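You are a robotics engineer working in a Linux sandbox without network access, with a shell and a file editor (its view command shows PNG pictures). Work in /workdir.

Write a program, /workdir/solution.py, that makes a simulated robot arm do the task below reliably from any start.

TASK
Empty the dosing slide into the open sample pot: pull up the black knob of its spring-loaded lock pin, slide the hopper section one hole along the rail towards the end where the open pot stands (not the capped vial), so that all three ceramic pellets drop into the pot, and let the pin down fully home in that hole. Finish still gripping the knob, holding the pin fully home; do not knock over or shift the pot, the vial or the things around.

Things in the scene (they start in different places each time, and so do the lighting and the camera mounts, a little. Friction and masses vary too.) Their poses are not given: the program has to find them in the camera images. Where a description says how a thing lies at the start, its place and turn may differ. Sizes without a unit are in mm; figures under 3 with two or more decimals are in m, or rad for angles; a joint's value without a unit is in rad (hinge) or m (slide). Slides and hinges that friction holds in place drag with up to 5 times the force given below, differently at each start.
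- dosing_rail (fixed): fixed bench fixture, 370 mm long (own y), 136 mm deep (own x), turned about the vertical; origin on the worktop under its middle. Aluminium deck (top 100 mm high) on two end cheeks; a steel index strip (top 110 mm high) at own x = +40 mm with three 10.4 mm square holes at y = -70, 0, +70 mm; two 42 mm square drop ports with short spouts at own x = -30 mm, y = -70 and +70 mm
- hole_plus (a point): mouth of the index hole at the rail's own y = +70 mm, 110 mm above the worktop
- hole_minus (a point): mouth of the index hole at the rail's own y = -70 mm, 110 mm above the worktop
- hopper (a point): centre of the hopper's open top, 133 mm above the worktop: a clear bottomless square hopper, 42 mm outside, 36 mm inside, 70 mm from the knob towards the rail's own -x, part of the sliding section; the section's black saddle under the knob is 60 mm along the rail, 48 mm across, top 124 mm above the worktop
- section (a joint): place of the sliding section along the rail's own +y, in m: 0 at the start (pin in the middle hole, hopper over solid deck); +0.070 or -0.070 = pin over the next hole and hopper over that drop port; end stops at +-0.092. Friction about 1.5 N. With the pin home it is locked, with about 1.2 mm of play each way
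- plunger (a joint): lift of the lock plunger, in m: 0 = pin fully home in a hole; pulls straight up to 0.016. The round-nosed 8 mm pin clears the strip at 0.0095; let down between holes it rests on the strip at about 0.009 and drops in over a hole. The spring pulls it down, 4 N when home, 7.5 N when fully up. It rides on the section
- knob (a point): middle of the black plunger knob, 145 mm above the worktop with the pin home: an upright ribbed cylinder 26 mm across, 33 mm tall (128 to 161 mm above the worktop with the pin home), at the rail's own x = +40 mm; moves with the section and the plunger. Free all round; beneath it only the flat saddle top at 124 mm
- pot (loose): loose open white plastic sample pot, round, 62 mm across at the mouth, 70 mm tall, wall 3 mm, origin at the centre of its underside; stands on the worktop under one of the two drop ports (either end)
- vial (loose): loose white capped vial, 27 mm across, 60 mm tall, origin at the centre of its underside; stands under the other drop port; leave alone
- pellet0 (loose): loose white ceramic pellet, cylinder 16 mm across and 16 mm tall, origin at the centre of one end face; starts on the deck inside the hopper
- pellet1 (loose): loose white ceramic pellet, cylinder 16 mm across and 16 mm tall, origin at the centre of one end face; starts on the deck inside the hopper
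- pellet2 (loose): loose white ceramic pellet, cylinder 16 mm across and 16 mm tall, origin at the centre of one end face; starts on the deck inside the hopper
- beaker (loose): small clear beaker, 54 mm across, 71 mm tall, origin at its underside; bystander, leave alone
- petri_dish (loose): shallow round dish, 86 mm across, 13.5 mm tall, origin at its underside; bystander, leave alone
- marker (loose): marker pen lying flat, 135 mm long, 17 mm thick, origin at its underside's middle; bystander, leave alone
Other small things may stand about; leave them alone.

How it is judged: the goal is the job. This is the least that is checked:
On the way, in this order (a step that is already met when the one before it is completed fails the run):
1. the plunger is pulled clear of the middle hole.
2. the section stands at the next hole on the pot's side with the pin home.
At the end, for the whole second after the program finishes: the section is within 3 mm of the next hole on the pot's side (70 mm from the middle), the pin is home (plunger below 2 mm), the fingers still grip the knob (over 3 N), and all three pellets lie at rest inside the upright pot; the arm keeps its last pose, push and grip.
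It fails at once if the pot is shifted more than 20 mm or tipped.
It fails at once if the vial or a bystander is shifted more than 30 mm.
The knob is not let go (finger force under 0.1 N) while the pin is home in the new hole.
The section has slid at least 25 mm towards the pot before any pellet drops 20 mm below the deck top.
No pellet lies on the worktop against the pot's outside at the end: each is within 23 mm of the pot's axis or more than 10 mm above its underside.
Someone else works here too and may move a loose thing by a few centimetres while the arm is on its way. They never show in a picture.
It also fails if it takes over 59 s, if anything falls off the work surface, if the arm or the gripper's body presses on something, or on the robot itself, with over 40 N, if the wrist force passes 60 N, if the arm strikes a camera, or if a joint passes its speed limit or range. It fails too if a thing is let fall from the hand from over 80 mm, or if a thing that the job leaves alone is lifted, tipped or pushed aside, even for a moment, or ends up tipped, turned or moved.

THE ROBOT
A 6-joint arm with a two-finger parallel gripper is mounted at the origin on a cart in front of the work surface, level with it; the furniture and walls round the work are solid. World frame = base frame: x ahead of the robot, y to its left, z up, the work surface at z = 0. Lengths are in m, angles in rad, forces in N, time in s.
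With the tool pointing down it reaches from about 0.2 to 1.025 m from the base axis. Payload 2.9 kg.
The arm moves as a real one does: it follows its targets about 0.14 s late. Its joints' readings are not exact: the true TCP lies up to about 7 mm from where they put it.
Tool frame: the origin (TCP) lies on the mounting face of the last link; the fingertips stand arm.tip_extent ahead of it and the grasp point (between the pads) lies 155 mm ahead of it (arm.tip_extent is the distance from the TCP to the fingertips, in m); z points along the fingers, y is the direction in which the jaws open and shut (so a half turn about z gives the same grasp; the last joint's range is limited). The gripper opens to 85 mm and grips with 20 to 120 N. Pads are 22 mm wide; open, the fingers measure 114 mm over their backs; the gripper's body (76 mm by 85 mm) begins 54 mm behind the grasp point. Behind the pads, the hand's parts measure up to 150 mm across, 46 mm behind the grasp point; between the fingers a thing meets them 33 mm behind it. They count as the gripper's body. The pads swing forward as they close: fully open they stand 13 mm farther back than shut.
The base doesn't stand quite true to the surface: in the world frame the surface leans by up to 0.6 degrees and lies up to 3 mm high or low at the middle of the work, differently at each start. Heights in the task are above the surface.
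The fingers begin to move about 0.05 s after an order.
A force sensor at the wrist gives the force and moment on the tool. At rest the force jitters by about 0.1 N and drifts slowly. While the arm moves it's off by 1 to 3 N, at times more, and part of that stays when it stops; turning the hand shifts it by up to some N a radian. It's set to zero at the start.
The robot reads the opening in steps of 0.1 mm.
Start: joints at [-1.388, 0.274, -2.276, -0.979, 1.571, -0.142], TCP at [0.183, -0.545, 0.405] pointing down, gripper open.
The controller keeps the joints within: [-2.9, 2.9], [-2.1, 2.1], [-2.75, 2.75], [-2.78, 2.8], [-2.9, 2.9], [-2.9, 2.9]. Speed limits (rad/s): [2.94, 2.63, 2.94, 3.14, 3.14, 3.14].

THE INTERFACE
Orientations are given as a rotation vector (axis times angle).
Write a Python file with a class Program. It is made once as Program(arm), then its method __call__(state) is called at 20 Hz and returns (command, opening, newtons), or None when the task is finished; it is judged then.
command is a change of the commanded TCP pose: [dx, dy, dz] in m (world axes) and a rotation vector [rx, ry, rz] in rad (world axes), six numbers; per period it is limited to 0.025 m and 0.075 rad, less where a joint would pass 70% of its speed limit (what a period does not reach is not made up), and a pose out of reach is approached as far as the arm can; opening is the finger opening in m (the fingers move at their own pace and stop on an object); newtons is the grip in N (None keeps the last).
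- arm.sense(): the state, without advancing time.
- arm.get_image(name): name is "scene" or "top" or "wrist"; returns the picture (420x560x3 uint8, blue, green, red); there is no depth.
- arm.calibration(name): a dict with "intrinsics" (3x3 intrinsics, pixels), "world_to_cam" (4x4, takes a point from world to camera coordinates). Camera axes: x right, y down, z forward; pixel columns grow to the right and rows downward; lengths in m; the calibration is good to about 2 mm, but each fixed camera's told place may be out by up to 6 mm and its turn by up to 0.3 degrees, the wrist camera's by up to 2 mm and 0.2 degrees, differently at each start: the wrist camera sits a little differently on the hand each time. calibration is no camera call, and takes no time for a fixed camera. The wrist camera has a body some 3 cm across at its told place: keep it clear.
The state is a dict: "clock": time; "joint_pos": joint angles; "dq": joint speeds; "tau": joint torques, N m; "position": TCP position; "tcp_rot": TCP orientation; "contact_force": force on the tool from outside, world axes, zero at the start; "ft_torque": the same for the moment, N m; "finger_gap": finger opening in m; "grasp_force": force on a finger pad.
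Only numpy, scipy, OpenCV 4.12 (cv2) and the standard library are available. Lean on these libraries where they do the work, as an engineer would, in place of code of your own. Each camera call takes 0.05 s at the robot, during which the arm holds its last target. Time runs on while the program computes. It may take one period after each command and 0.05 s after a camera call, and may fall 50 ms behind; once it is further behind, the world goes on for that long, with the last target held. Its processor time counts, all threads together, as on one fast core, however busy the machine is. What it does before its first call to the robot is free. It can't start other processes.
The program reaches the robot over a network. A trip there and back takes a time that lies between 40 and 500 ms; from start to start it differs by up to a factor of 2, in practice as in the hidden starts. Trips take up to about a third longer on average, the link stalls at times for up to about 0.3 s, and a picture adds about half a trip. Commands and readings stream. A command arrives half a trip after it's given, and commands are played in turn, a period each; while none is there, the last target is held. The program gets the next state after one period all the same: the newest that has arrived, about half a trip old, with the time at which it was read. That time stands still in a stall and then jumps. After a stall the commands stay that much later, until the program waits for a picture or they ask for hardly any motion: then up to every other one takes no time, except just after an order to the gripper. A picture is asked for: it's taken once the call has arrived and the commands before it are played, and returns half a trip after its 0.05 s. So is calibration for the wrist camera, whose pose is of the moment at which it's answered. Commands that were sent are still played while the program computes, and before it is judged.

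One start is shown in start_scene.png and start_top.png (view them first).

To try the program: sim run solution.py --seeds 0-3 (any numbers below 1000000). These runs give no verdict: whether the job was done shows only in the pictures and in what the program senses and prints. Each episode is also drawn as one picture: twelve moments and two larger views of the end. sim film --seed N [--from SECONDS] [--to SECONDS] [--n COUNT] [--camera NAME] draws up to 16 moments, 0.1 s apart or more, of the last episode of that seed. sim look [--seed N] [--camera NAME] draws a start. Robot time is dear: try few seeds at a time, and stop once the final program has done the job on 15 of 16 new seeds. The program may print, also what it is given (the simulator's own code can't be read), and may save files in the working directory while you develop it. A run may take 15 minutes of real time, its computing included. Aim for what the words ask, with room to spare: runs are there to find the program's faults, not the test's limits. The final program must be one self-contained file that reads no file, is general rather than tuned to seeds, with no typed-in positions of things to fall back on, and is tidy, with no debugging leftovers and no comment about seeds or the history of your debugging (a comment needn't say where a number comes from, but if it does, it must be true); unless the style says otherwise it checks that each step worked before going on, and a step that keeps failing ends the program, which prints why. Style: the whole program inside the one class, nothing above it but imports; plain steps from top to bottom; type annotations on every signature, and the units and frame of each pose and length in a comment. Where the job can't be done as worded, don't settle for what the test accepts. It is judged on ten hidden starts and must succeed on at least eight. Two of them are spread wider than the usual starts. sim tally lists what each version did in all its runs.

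View /workdir/start_scene.png

View /workdir/start_top.png

```bash
cd /workdir; ls -la; sim --help; sim run --help; sim look --help; sim film --help; python3 -V; nproc
```

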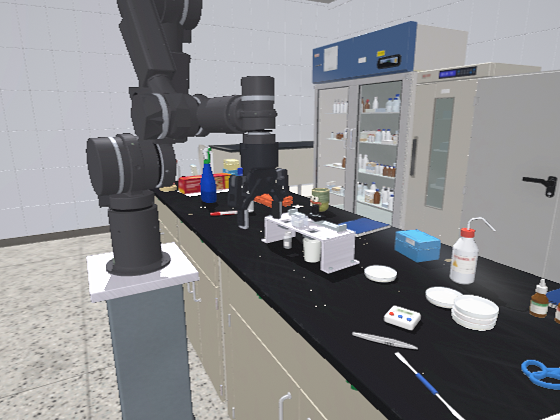

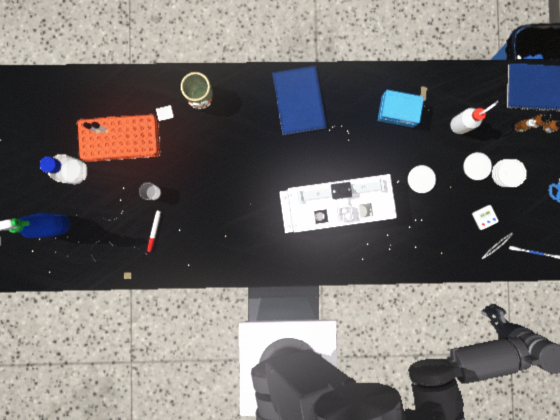

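```text
total 680
drwxr-xr-x  3 agent agent   4096 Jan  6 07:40 .
drwxr-xr-x 23 root  root    4096 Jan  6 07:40 ..
drwxr-xr-x  2 agent agent   4096 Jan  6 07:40 pics
-rw-r--r--  1 agent agent 318029 Jan  1  1970 start_scene.png
-rw-r--r--  1 agent agent 361371 Jan  1  1970 start_top.png
usage: sim [-h] {run,look,film,tally} ...

positional arguments:
  {run,look,film,tally}

options:
  -h, --help            show this help message and exit
usage: sim run [-h] [--seeds SEEDS] [--film] program

positional arguments:
  program

options:
  -h, --help     show this help message and exit
  --seeds SEEDS
  --film
usage: sim look [-h] [--seed SEED] [--camera CAMERA]

options:
  -h, --help       show this help message and exit
  --seed SEED
  --camera CAMERA
usage: sim film [-h] [--seed SEED] [--from START] [--to STOP] [--n N]
                [--camera CAMERA]

options:
  -h, --help       show this help message and exit
  --seed SEED
  --from START
  --to STOP
  --n N
  --camera CAMERA
Python 3.13.15
4
```

```bash
cd /workdir; for s in 1 2 3 4 5 6; do sim look --seed $s; done; sim look --seed 1 --camera wrist; ls -la pics; sim tally; python3 -c "import cv2,scipy,numpy;print(cv2.__version__,scipy.__version__,numpy.__version__)"
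```

```text
picture: /workdir/pics/look_1.png
picture: /workdir/pics/look_2.png
picture: /workdir/pics/look_3.png
picture: /workdir/pics/look_4.png
picture: /workdir/pics/look_5.png
picture: /workdir/pics/look_6.png
picture: /workdir/pics/look_7.png
total 2216
drwxr-xr-x 2 agent agent   4096 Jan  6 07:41 .
drwxr-xr-x 3 agent agent   4096 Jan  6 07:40 ..
-rw-r--r-- 1 agent agent 315598 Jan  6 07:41 look_1.png
-rw-r--r-- 1 agent agent 321354 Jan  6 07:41 look_2.png
-rw-r--r-- 1 agent agent 315700 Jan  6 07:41 look_3.png
-rw-r--r-- 1 agent agent 315863 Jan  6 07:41 look_4.png
-rw-r--r-- 1 agent agent 319538 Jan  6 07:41 look_5.png
-rw-r--r-- 1 agent agent 311953 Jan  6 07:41 look_6.png
-rw-r--r-- 1 agent agent 337159 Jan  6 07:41 look_7.png
no runs yet
4.12.0 1.16.1 2.3.5
```

```bash
cd /workdir; python3 -c "
import cv2,numpy as np
I=[cv2.imread(f'pics/look_{i}.png') for i in range(1,8)]
print([i.shape for i in I])
cv2.imwrite('m.png',np.vstack([np.hstack(I[0:3]),np.hstack(I[3:6])]))"
```

View /workdir/m.png

View /workdir/pics/look_7.png

```text
[(420, 560, 3), (420, 560, 3), (420, 560, 3), (420, 560, 3), (420, 560, 3), (420, 560, 3), (420, 560, 3)]
```

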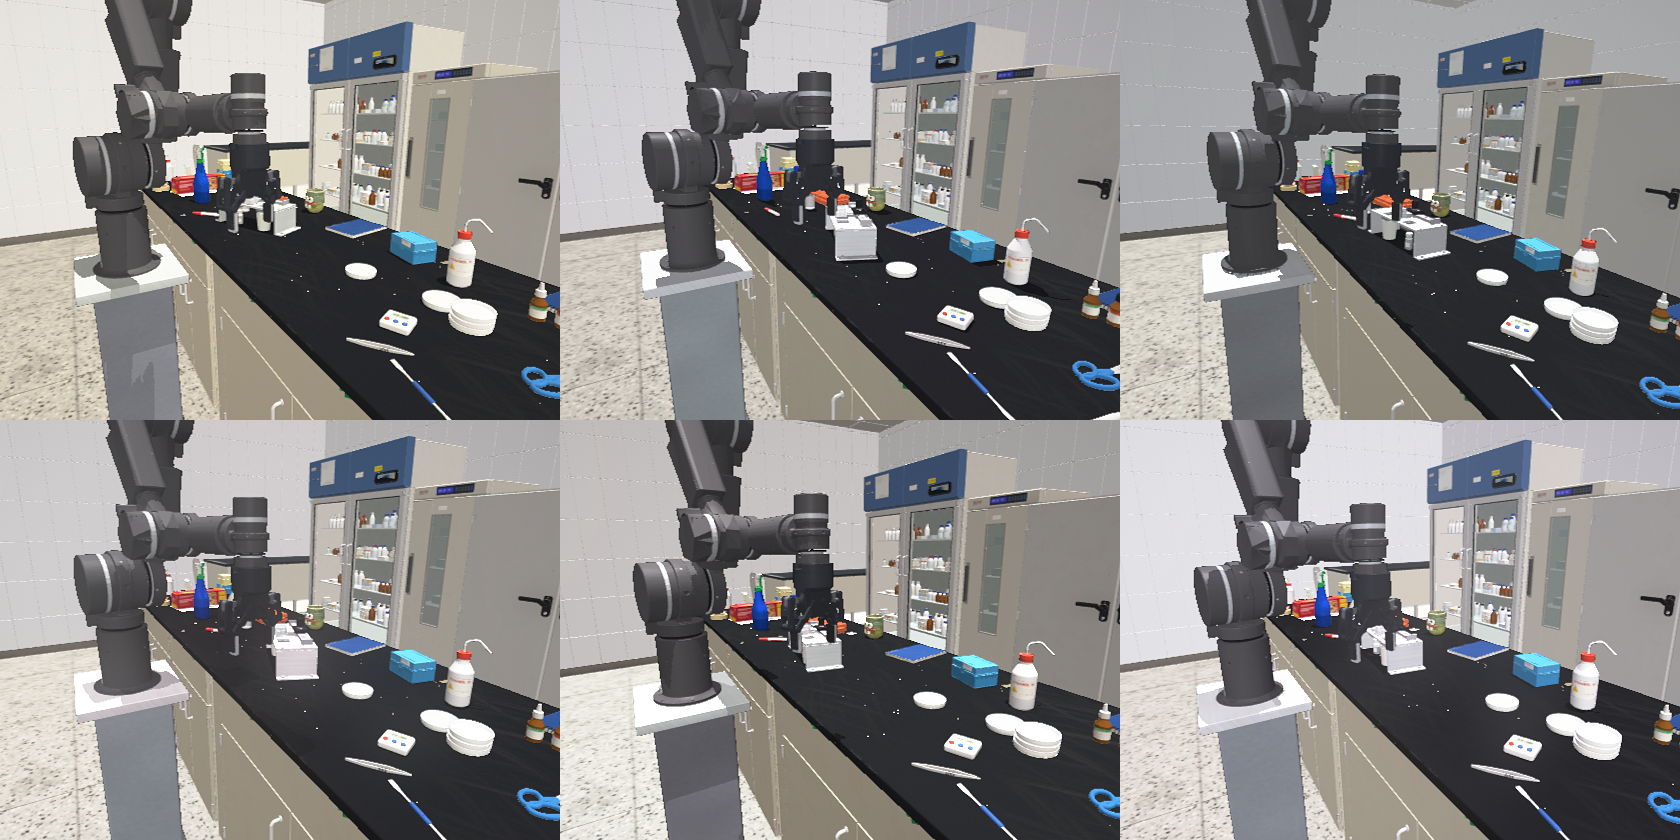

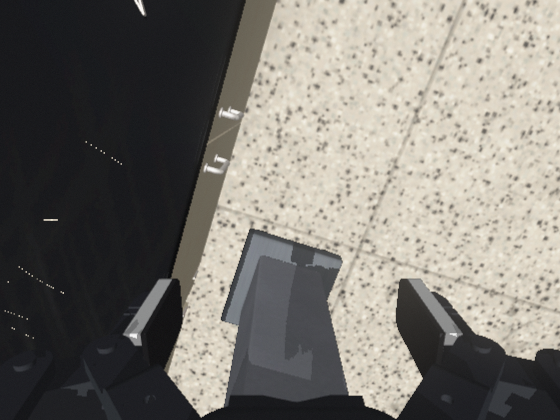

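```bash
cd /workdir; for s in 1 2 3 4 5 6 7 8 9 10 11 12; do sim look --seed $s --camera top; done;  python3 -c "
import cv2,numpy as np
I=[cv2.imread(f'pics/look_{i}.png') for i in range(8,20)]
cv2.imwrite('m.png',np.vstack([np.hstack(I[k:k+3]) for k in (0,3,6,9)]))
I=[cv2.resize(i[130:290,170:430],None,fx=2.4,fy=2.4,interpolation=cv2.INTER_CUBIC) for i in I]
cv2.imwrite('m2.png',np.vstack([np.hstack(I[k:k+3]) for k in (0,3,6,9)]))"
```

View /workdir/m.png

View /workdir/m2.png

```text
picture: /workdir/pics/look_8.png
picture: /workdir/pics/look_9.png
picture: /workdir/pics/look_10.png
picture: /workdir/pics/look_11.png
picture: /workdir/pics/look_12.png
picture: /workdir/pics/look_13.png
picture: /workdir/pics/look_14.png
picture: /workdir/pics/look_15.png
picture: /workdir/pics/look_16.png
picture: /workdir/pics/look_17.png
picture: /workdir/pics/look_18.png
picture: /workdir/pics/look_19.png
```

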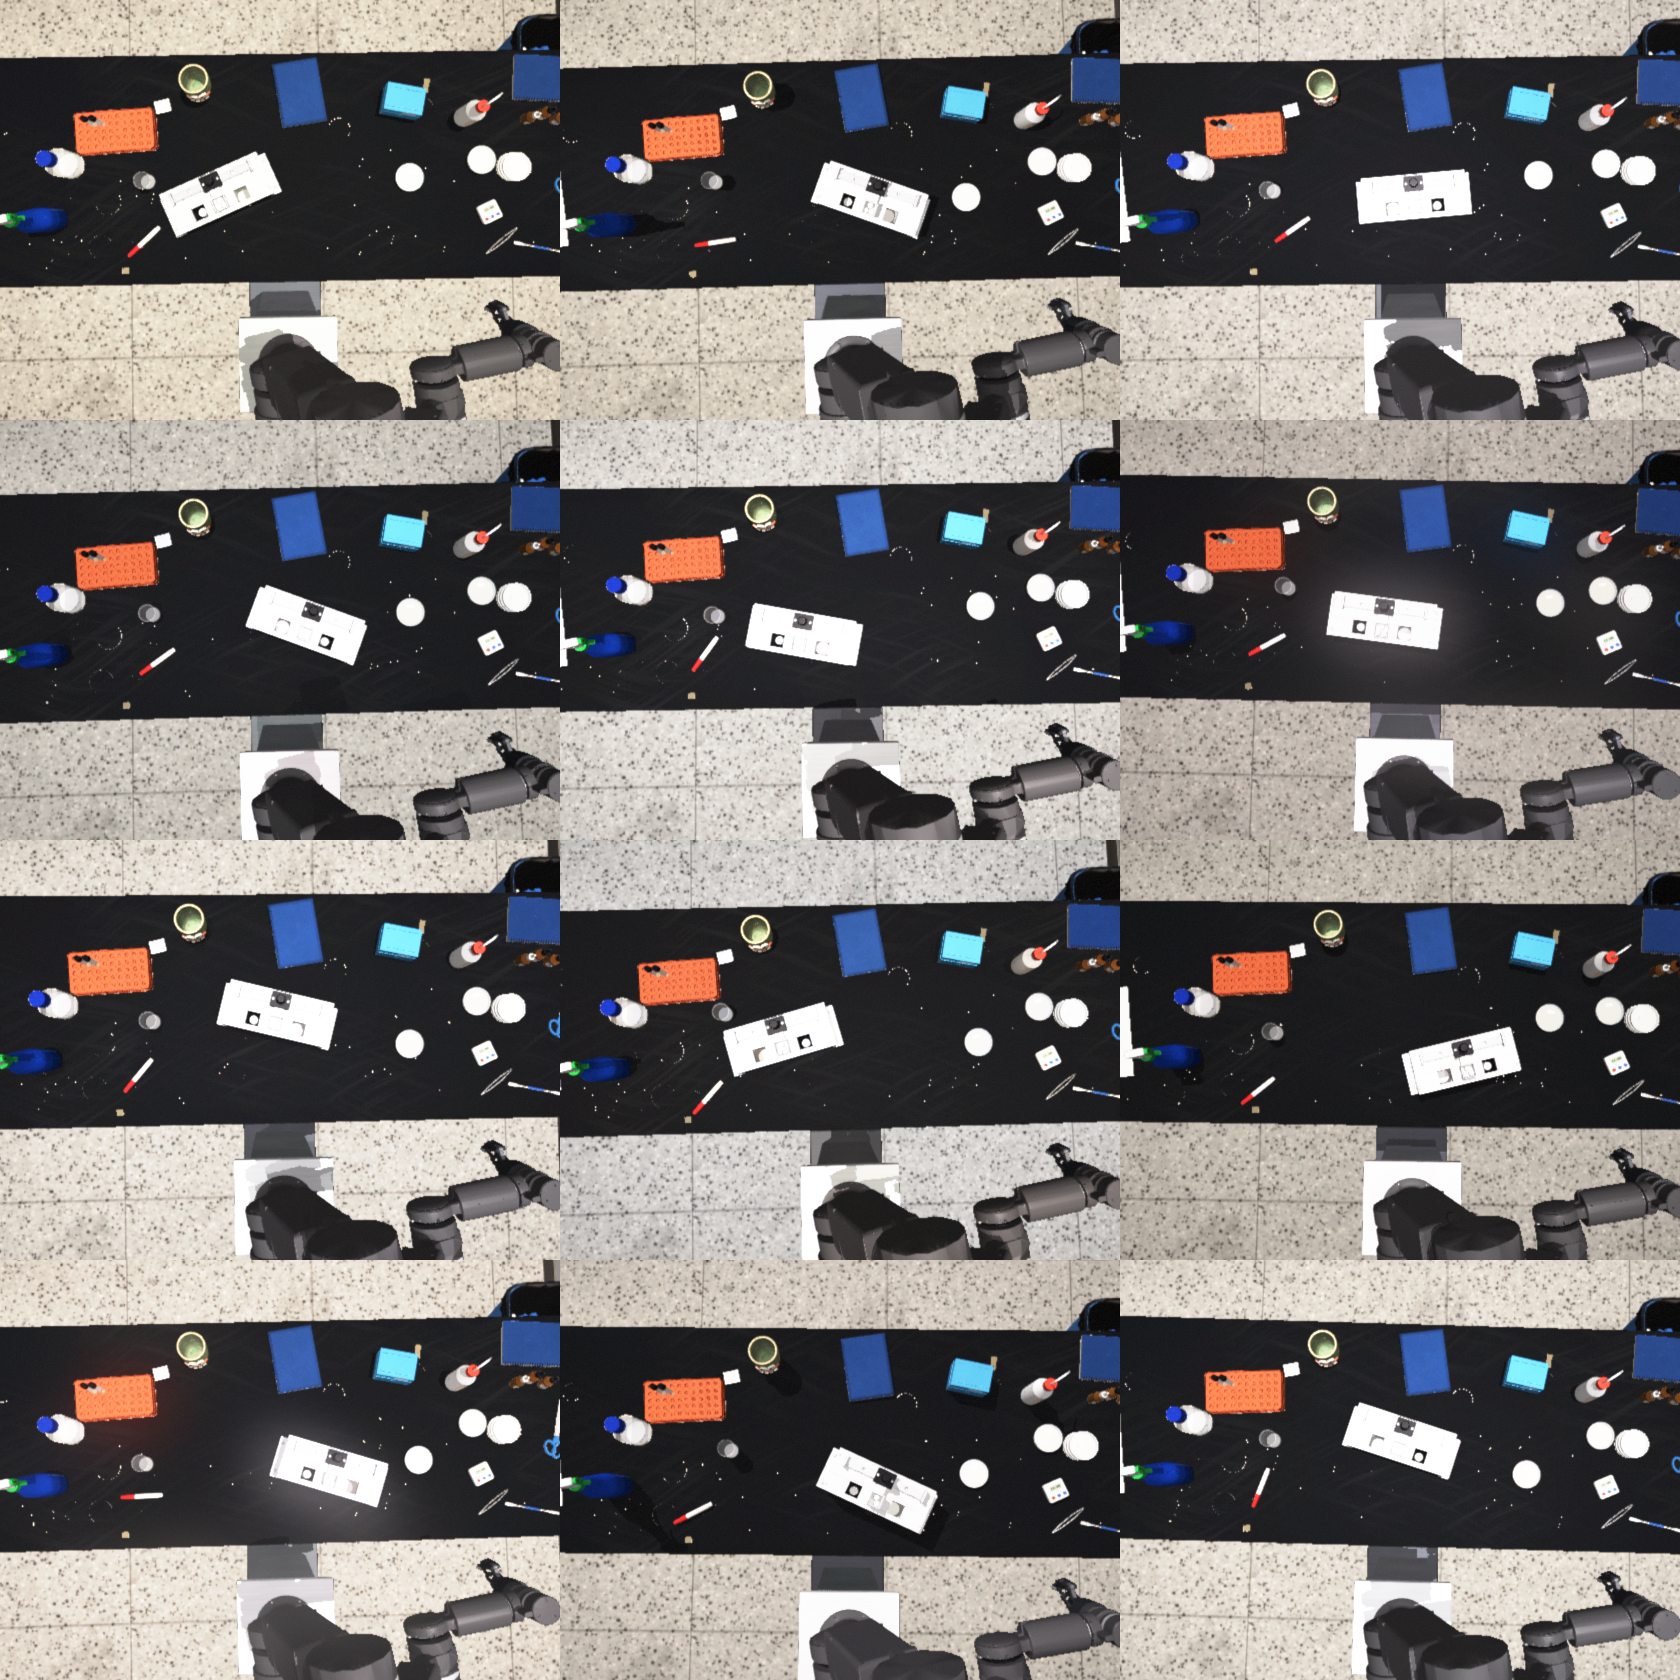

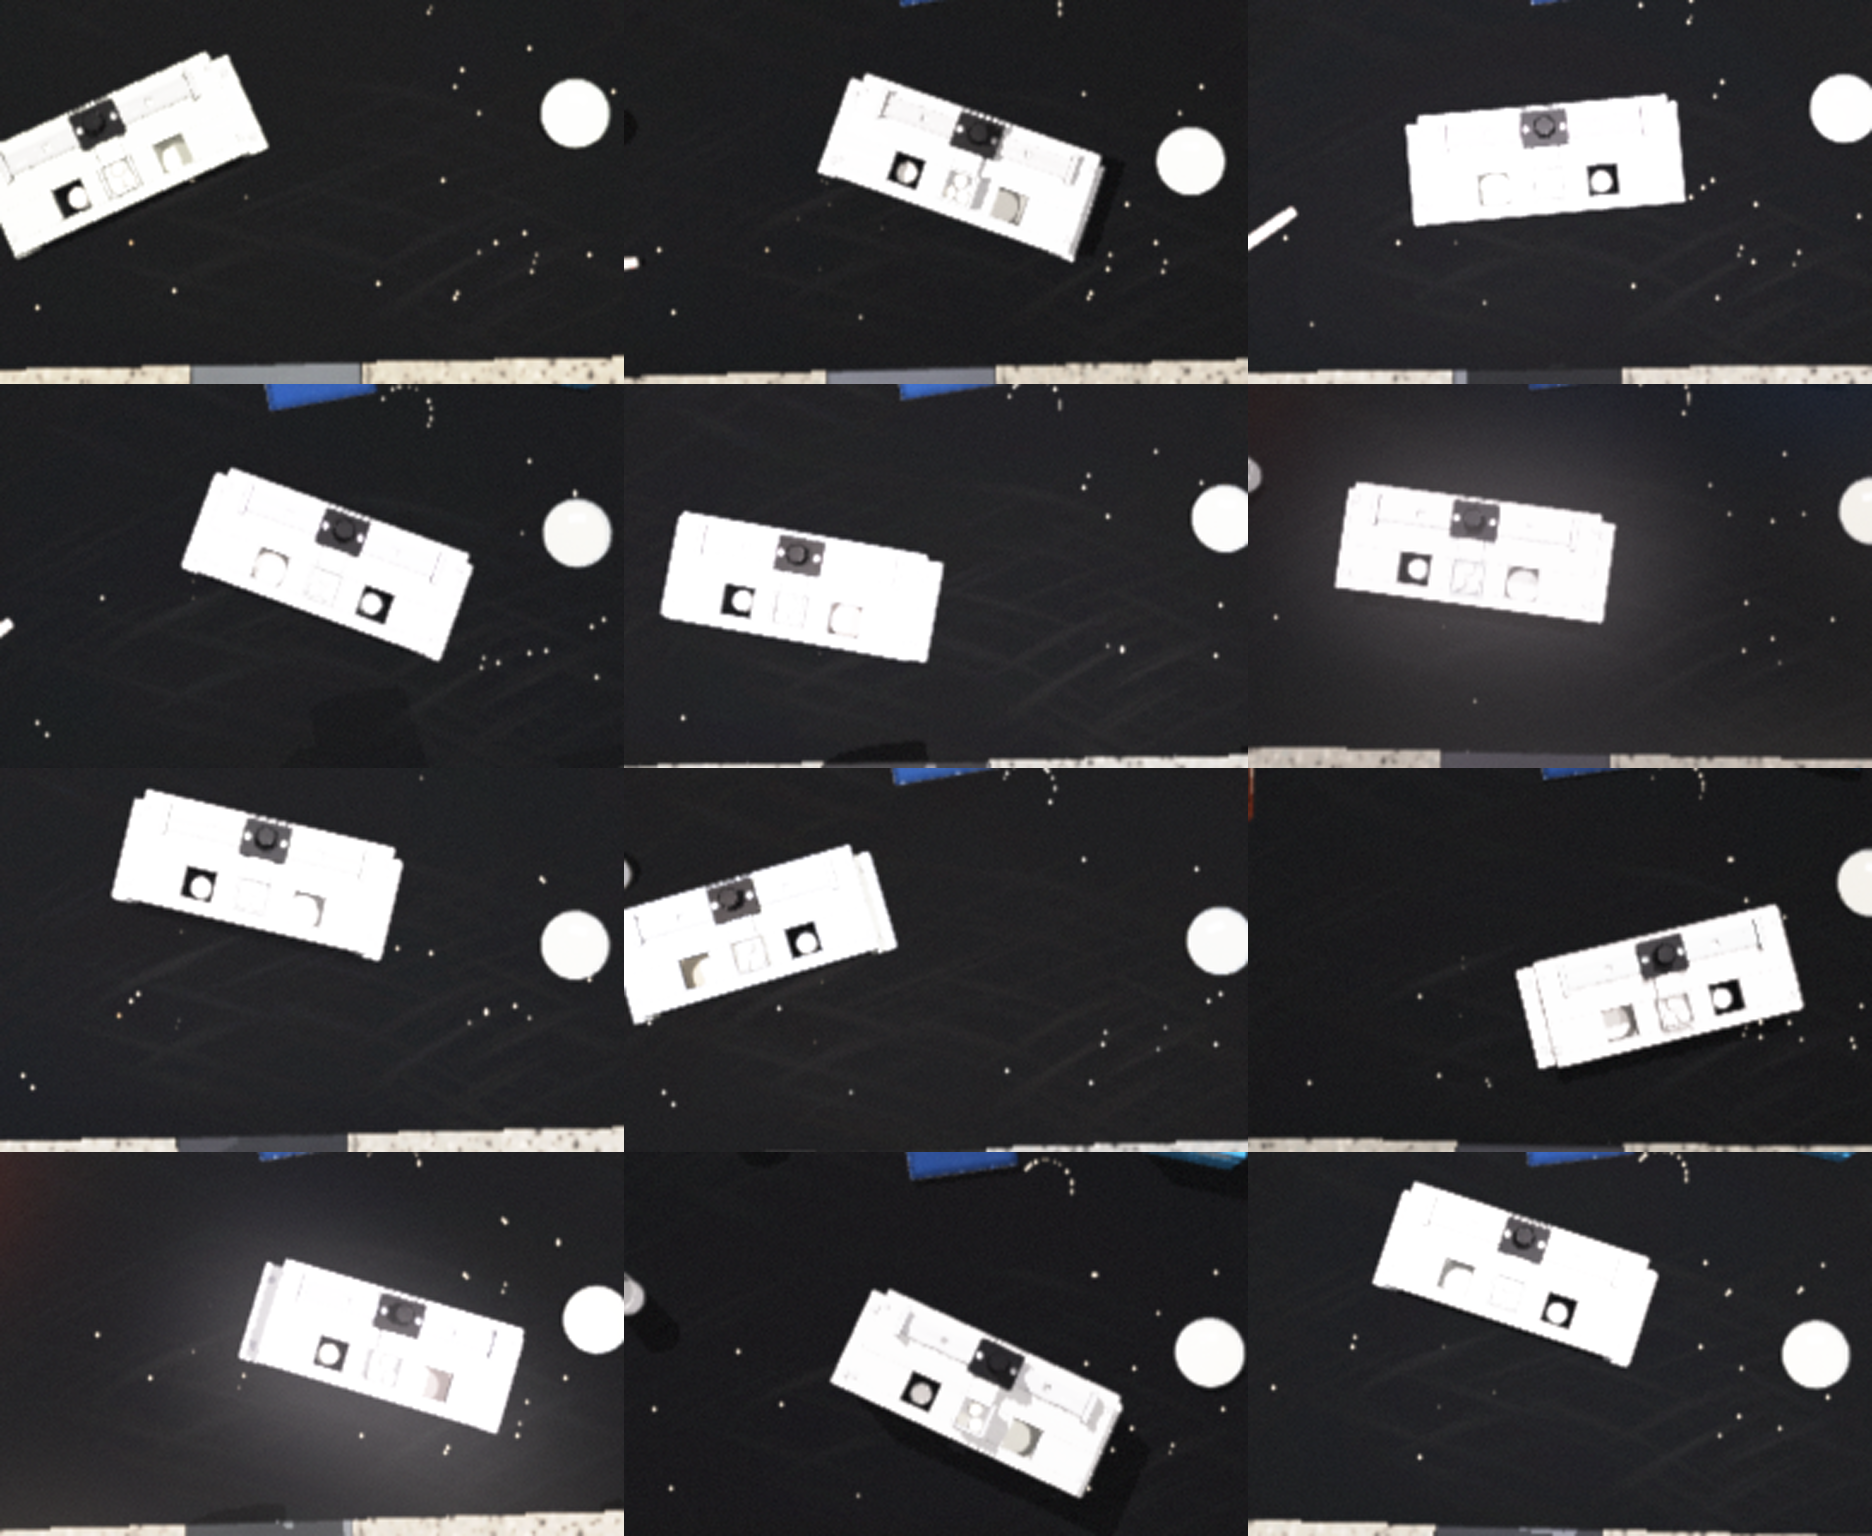

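```bash
cd /workdir; mkdir -p dev data; cat > dev/probe.py <<'E'
import numpy as np, pickle, time
class Program:
    def __init__(s, arm): s.arm=arm; s.g=None
    def __call__(s, st):
        s.st=st
        if s.g is None: s.g=s.run()
        return next(s.g,None)
    def run(s):
        np.set_printoptions(precision=4,suppress=True)
        a=s.arm; print(s.st, a.tip_extent, [x for x in dir(a) if x[0]!='_'])
        d={}
        for n in ['top','scene','wrist']:
            d[n]=(a.get_image(n),a.calibration(n)); print(n,d[n][1],np.linalg.inv(d[n][1]['world_to_cam']),a.sense()['clock'])
        d['st']=s.st
        pickle.dump(d,open('/workdir/data/probe_%d.pkl'%(time.time()*1000%1e8),'wb'))
        for i in range(16):
            yield [0,0,0.002 if i<3 else 0,0,0,0],0.085,None
            print(s.st['clock'],s.st['position'],s.st['contact_force'])
E
sim run dev/probe.py --seeds 1; ls data
```

```text
seed 1: ran (3.41 s)
  peaks (forces smoothed over 0.04 s; joint_speed as a share of its limit): {'wrist_N': 0.53, 'joint_speed': 0.04}
  printed:
    {'clock': 0.0, 'joint_pos': array([-1.3883,  0.2743, -2.2762, -0.9785,  1.5708, -0.1423]), 'dq': array([-0.0006,  0.0006, -0.0026, -0.0002,  0.0031,  0.0025]), 'tau': array([  0.3266, -49.6669,  20.2898,  -8.5858,   0.0068,   0.0051]), 'position': array([ 0.1834, -0.5448,  0.4042]), 'tcp_rot': array([-2.5507,  1.8326,  0.0014]), 'contact_force': array([0., 0., 0.]), 'ft_torque': array([0.0118, 0.0079, 0.0045]), 'grasp_force': 0.0, 'finger_gap': 0.08544600000000001} 0.1734 ['IKError', 'calibration', 'get_image', 'sense', 'tip_extent']
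    top {'intrinsics': array([[436.4813,   0.    , 283.603 ],
           [  0.    , 436.4813, 206.185 ],
           [  0.    ,   0.    ,   1.    ]]), 'world_to_cam': array([[-0.0193, -0.9998,  0.0067,  0.0224],
           [-0.9996,  0.0191, -0.0191,  0.5054],
           [ 0.0189, -0.0071, -0.9998,  1.4087],
           [ 0.    ,  0.    ,  0.    ,  1.    ]])} [[-0.0193 -0.9996  0.0189  0.4789]
     [-0.9998  0.0191 -0.0071  0.0227]
     [ 0.0067 -0.0191 -0.9998  1.4179]
     [ 0.      0.      0.      1.    ]] 0.2333
    scene {'intrinsics': array([[367.2571,   0.    , 275.0837],
           [  0.    , 367.2571, 210.4009],
           [  0.    ,   0.    ,   1.    ]]), 'world_to_cam': array([[ 0.8782, -0.4781, -0.0097, -0.467 ],
           [-0.1274, -0.2145, -0.9684,  0.1758],
           [ 0.461 ,  0.8517, -0.2493,  1.1583],
           [ 0.    ,  0.    ,  0.    ,  1.    ]])} [[ 0.8782 -0.1274  0.461  -0.1014]
     [-0.4781 -0.2145  0.8517 -1.1721]
     [-0.0097 -0.9684 -0.2493  0.4545]
     [ 0.      0.      0.      1.    ]] 0.5583
    wrist {'intrinsics': array([[369.1892,   0.    , 279.2499],
           [  0.    , 369.1892, 209.9584],
           [  0.    ,   0.    ,   1.    ]]), 'world_to_cam': array([[-0.9478, -0.319 ,  0.0003,  0.0047],
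           [-0.3041,  0.9041,  0.3003,  0.5092],
           [-0.0961,  0.2845, -0.9539,  0.5512],
           [ 0.    ,  0.    ,  0.    ,  1.    ]])} [[-0.9478 -0.3041 -0.0961  0.2123]
     [-0.319   0.9041  0.2845 -0.6156]
     [ 0.0003  0.3003 -0.9539  0.3729]
     [ 0.      0.      0.      1.    ]] 1.1
    1.1333 [ 0.1834 -0.5447  0.4042] [-0.0419  0.011   0.0082]
    1.1917 [ 0.1834 -0.5448  0.4042] [-0.0794 -0.0103 -0.0801]
    1.2333 [ 0.1834 -0.5448  0.4042] [-0.0892  0.0127 -0.0437]
    1.275 [ 0.1834 -0.5448  0.4042] [-0.0252  0.0242  0.0584]
    1.35 [ 0.1834 -0.5448  0.4042] [ 0.0007 -0.0388 -0.0234]
    1.3833 [ 0.1834 -0.5448  0.4042] [0.0029 0.0646 0.0092]
    1.4333 [ 0.1834 -0.5447  0.4043] [ 0.4807 -0.1136  0.1444]
    1.4667 [ 0.1834 -0.5444  0.4043] [ 0.1815  0.1084 -0.3272]
    1.55 [ 0.1833 -0.5439  0.4059] [ 0.1987  0.6085 -0.2213]
    1.6 [ 0.1833 -0.5441  0.408 ] [-0.0817  0.7697 -0.4602]
    1.6417 [ 0.1833 -0.5443  0.4095] [-0.2074  0.7543  0.1715]
    1.675 [ 0.1834 -0.5445  0.4103] [-0.2165  0.2284  0.2093]
    1.7083 [ 0.1834 -0.5447  0.4107] [ 0.041  -0.0249  0.026 ]
    1.8 [ 0.1834 -0.5448  0.4108] [-0.068   0.2186  0.0424]
    1.85 [ 0.1834 -0.5447  0.4107] [-0.0049  0.2008  0.049 ]
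    1.9 [ 0.1834 -0.5447  0.4107] [ 0.0962  0.1109 -0.0504]
seed 1 drawn, picture: /workdir/pics/film_1_1.png
1 run
probe_21394197.pkl
```

```bash
cd /workdir; cat > dev/top.py <<'E'
import numpy as np, cv2
def plane(img, cal, c, yaw, z, half, res):
    K=cal['intrinsics'];T=cal['world_to_cam']
    ex=np.array([np.cos(yaw),np.sin(yaw),0]);ey=np.array([-ex[1],ex[0],0])
    o=np.array([c[0],c[1],z])-half[0]*ex-half[1]*ey
    H=K@T[:3]@np.vstack([np.column_stack([ex*res,ey*res,o]),[0,0,1]])
    return cv2.warpPerspective(img,H,(int(round(2*half[0]/res))+1,int(round(2*half[1]/res))+1),flags=cv2.INTER_LINEAR|cv2.WARP_INVERSE_MAP)
def find(img,cal):
    res=0.004
    g=np.clip((img.min(2).astype(np.float32)-90)/80,0,1)
    m=plane(g,cal,(0.55,0),0,0.1,(0.6,0.8),res)
    X,Y=np.meshgrid(*[np.arange(-56,57)*res]*2)
    best=(-1,)
    for yaw in np.radians(np.arange(0,360,3)):
        x=X*np.cos(yaw)+Y*np.sin(yaw); y=-X*np.sin(yaw)+Y*np.cos(yaw)
        deck=(abs(x)<0.068)&(abs(y)<0.175); ring=(abs(x)<0.09)&(abs(y)<0.21)&~((abs(x)<0.07)&(abs(y)<0.185))
        sad=(abs(x-0.04)<0.024)&(abs(y)<0.03)
        t=(deck&~sad)/(deck&~sad).sum()-0.6*ring/ring.sum()-0.4*sad/sad.sum()
        r=cv2.matchTemplate(m,t.astype(np.float32),cv2.TM_CCORR)
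        _,v,_,l=cv2.minMaxLoc(r)
        if v>best[0]: best=(v,0.55-0.6+(l[0]+56)*res,-0.8+(l[1]+56)*res,(yaw+np.pi)%(2*np.pi)-np.pi)
    return best
if __name__=='__main__':
    import pickle,glob,time
    cal=pickle.load(open(glob.glob('data/probe*')[0],'rb'))['top'][1]
    for f in ['start_top.png']+[f'pics/look_{i}.png' for i in range(8,20)]:
        t=time.time();print(np.round(find(cv2.imread(f),cal),3),time.time()-t)
E
python3 dev/top.py
cat dev/top.py | sed '/^if __name__/,$d' > dev/p2.py; cat >> dev/p2.py <<'E'
import pickle,time
from scipy.spatial.transform import Rotation as R
class Program:
    def __init__(s, arm): s.arm=arm; s.g=None; s.op=0.085
    def __call__(s, st):
        s.st=st
        if s.g is None: s.g=s.run()
        return next(s.g,None)
    def move(s,p,rot,v=0.3):
        d=p-s.st['position']; r=(rot*R.from_rotvec(s.st['tcp_rot']).inv()).as_rotvec()
        n=int(max(np.linalg.norm(d)/v,np.linalg.norm(r)/0.7,0.4)*1.5/0.05)
        u=np.linspace(0,1,n+1); u=u*u*(3-2*u)
        for k in np.diff(u): yield list(np.r_[d,r]*k),s.op,None
        for k in range(14): yield [0]*6,s.op,None
        print('moved',s.st['clock'],s.st['position']-p,(rot*R.from_rotvec(s.st['tcp_rot']).inv()).as_rotvec(),s.st['joint_pos'],s.st['contact_force'])
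    def run(s):
        np.set_printoptions(precision=4,suppress=True)
        a=s.arm; D=[]
        def snap(n): D.append((n,a.get_image(n),a.calibration(n),a.sense()))
        snap('top'); b=find(D[0][1],D[0][2]); print(b)
        _,x,y,yaw=b; ex=np.array([np.cos(yaw),np.sin(yaw),0])
        rot=R.from_euler('z',yaw)*R.from_euler('x',np.pi)
        yield [0]*6,s.op,None
        for off,z in [(0.0,0.47),(0.0,0.40),(0.04,0.40),(0.04,0.36)]:
            yield from s.move(np.array([x,y,z])+off*ex,rot); snap('wrist')
            yield [0]*6,s.op,None
        s.op=0.045
        for k in range(20): yield [0]*6,s.op,None
        snap('wrist')
        pickle.dump(D,open('/workdir/data/p2_%d.pkl'%(time.time()*1000%1e8),'wb'))
E
sim run dev/p2.py --seeds 1-3
python3 -c "
import pickle,glob,cv2,numpy as np
cv2.imwrite('m.png',np.vstack([np.hstack([d[1] for d in pickle.load(open(f,'rb'))[1:] ][:3]+[pickle.load(open(f,'rb'))[5][1]]) for f in sorted(glob.glob('data/p2*'))]))"
```

View /workdir/m.png

```text
[ 0.825  0.51  -0.164  0.105] 0.19518160820007324
[0.862 0.546 0.216 0.419] 0.19129633903503418
[ 0.869  0.526 -0.072 -0.367] 0.18960952758789062
[ 0.731  0.534 -0.016  0.052] 0.19548583030700684
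[ 0.882  0.51  -0.06  -0.367] 0.2139887809753418
[ 0.767  0.482  0.14  -0.209] 0.19738101959228516
[ 0.81   0.526  0.076 -0.157] 0.19199538230895996
[ 0.838  0.606  0.032 -0.262] 0.20394134521484375
[0.819 0.534 0.204 0.262] 0.2144029140472412
[ 0.834  0.458 -0.168  0.209] 0.20371723175048828
[ 0.779  0.49  -0.128 -0.314] 0.1912522315979004
[ 0.885  0.43  -0.092 -0.471] 0.18243980407714844
[ 0.799  0.586  0.02  -0.314] 0.19289541244506836
seed 1: ran (14.55 s, 0.17 s of it while the program computed)
  peaks (forces smoothed over 0.04 s; joint_speed as a share of its limit): {'wrist_N': 1.37, 'joint_speed': 0.26}
  printed:
    (0.86195969581604, 0.546, 0.21599999999999997, np.float64(0.41887902047863923))
    moved 5.35 [-0.0002 -0.0005  0.0004] [-0.0002  0.0008  0.0004] [ 0.2367  0.1586 -2.1631 -0.7517  1.5708 -0.1817] [0.1836 0.9313 0.0428]
    moved 7.2333 [ 0.0004  0.0002 -0.0016] [ 0.0007 -0.0028 -0.0005] [ 0.2376  0.3075 -2.248  -0.9818  1.5708 -0.1817] [ 0.2471  0.8397 -0.0323]
    moved 9.075 [-0.0002 -0.0005  0.0006] [-0.0002  0.001   0.0008] [ 0.2483  0.3653 -2.1426 -0.9382  1.5708 -0.1698] [-0.0736  0.9841  0.0731]
    moved 10.9667 [ 0.0002  0.0003 -0.0002] [ 0.     -0.0001 -0.    ] [ 0.2494  0.4557 -2.1731 -1.0579  1.5708 -0.1695] [0.3843 1.0058 0.0249]
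seed 2: ran (13.35 s, 0.2 s of it while the program computed)
  peaks (forces smoothed over 0.04 s; joint_speed as a share of its limit): {'wrist_N': 1.34, 'joint_speed': 0.21}
  printed:
    (0.8947739601135254, 0.542, -0.07200000000000006, np.float64(-0.3665191429188095))
    moved 4.1667 [-0.0002 -0.0005  0.0007] [0.0005 0.0016 0.0005] [-0.2827  0.0778 -2.2595 -0.7682  1.5708  0.0843] [-0.2019 -0.1012  0.2399]
    moved 6.0417 [ 0.0005 -0.0001 -0.0004] [-0.0003 -0.0009 -0.0001] [-0.2816  0.2414 -2.3522 -1.0218  1.5708  0.0848] [0.0093 0.2372 0.224 ]
    moved 7.9167 [-0.0004 -0.0001  0.0002] [0.0001 0.0005 0.001 ] [-0.2879  0.3013 -2.2533 -0.9843  1.5708  0.0796] [-0.2208 -0.0735 -0.045 ]
    moved 9.8333 [ 0.0001 -0.0003 -0.0003] [ 0.0011 -0.0008  0.0004] [-0.288   0.402  -2.287  -1.1177  1.5696  0.0789] [-0.0667 -0.0164  0.3041]
seed 3: ran (13.58 s, 0.15 s of it while the program computed)
  peaks (forces smoothed over 0.04 s; joint_speed as a share of its limit): {'wrist_N': 1.33, 'joint_speed': 0.22}
  printed:
    (0.737586259841919, 0.546, -0.01200000000000001, np.float64(0.05235987755982974))
    moved 4.3167 [-0.0002 -0.0005  0.0007] [0.0003 0.0015 0.0007] [-0.1727  0.0765 -2.2612 -0.7685  1.5708 -0.2244] [-0.2808 -0.0358 -0.3179]
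    moved 6.2333 [ 0.0006 -0.     -0.0003] [-0.0002 -0.0006 -0.0004] [-0.1717  0.2403 -2.3535 -1.0223  1.5708 -0.2244] [-0.5611  0.0007 -0.1503]
    moved 8.1583 [-0.0002 -0.0002  0.0007] [0.0002 0.0013 0.0006] [-0.1569  0.3014 -2.252  -0.984   1.5708 -0.2087] [-0.334  -0.1507 -0.4863]
    moved 10.0667 [ 0.0002  0.0002 -0.0006] [-0.0002 -0.0009 -0.0002] [-0.156   0.4029 -2.286  -1.1172  1.5708 -0.2085] [-0.2673  0.0729 -0.2903]
seed 1 drawn, picture: /workdir/pics/film_4_1.png
seed 2 drawn, picture: /workdir/pics/film_4_2.png
seed 3 drawn, picture: /workdir/pics/film_4_3.png
3 run
```

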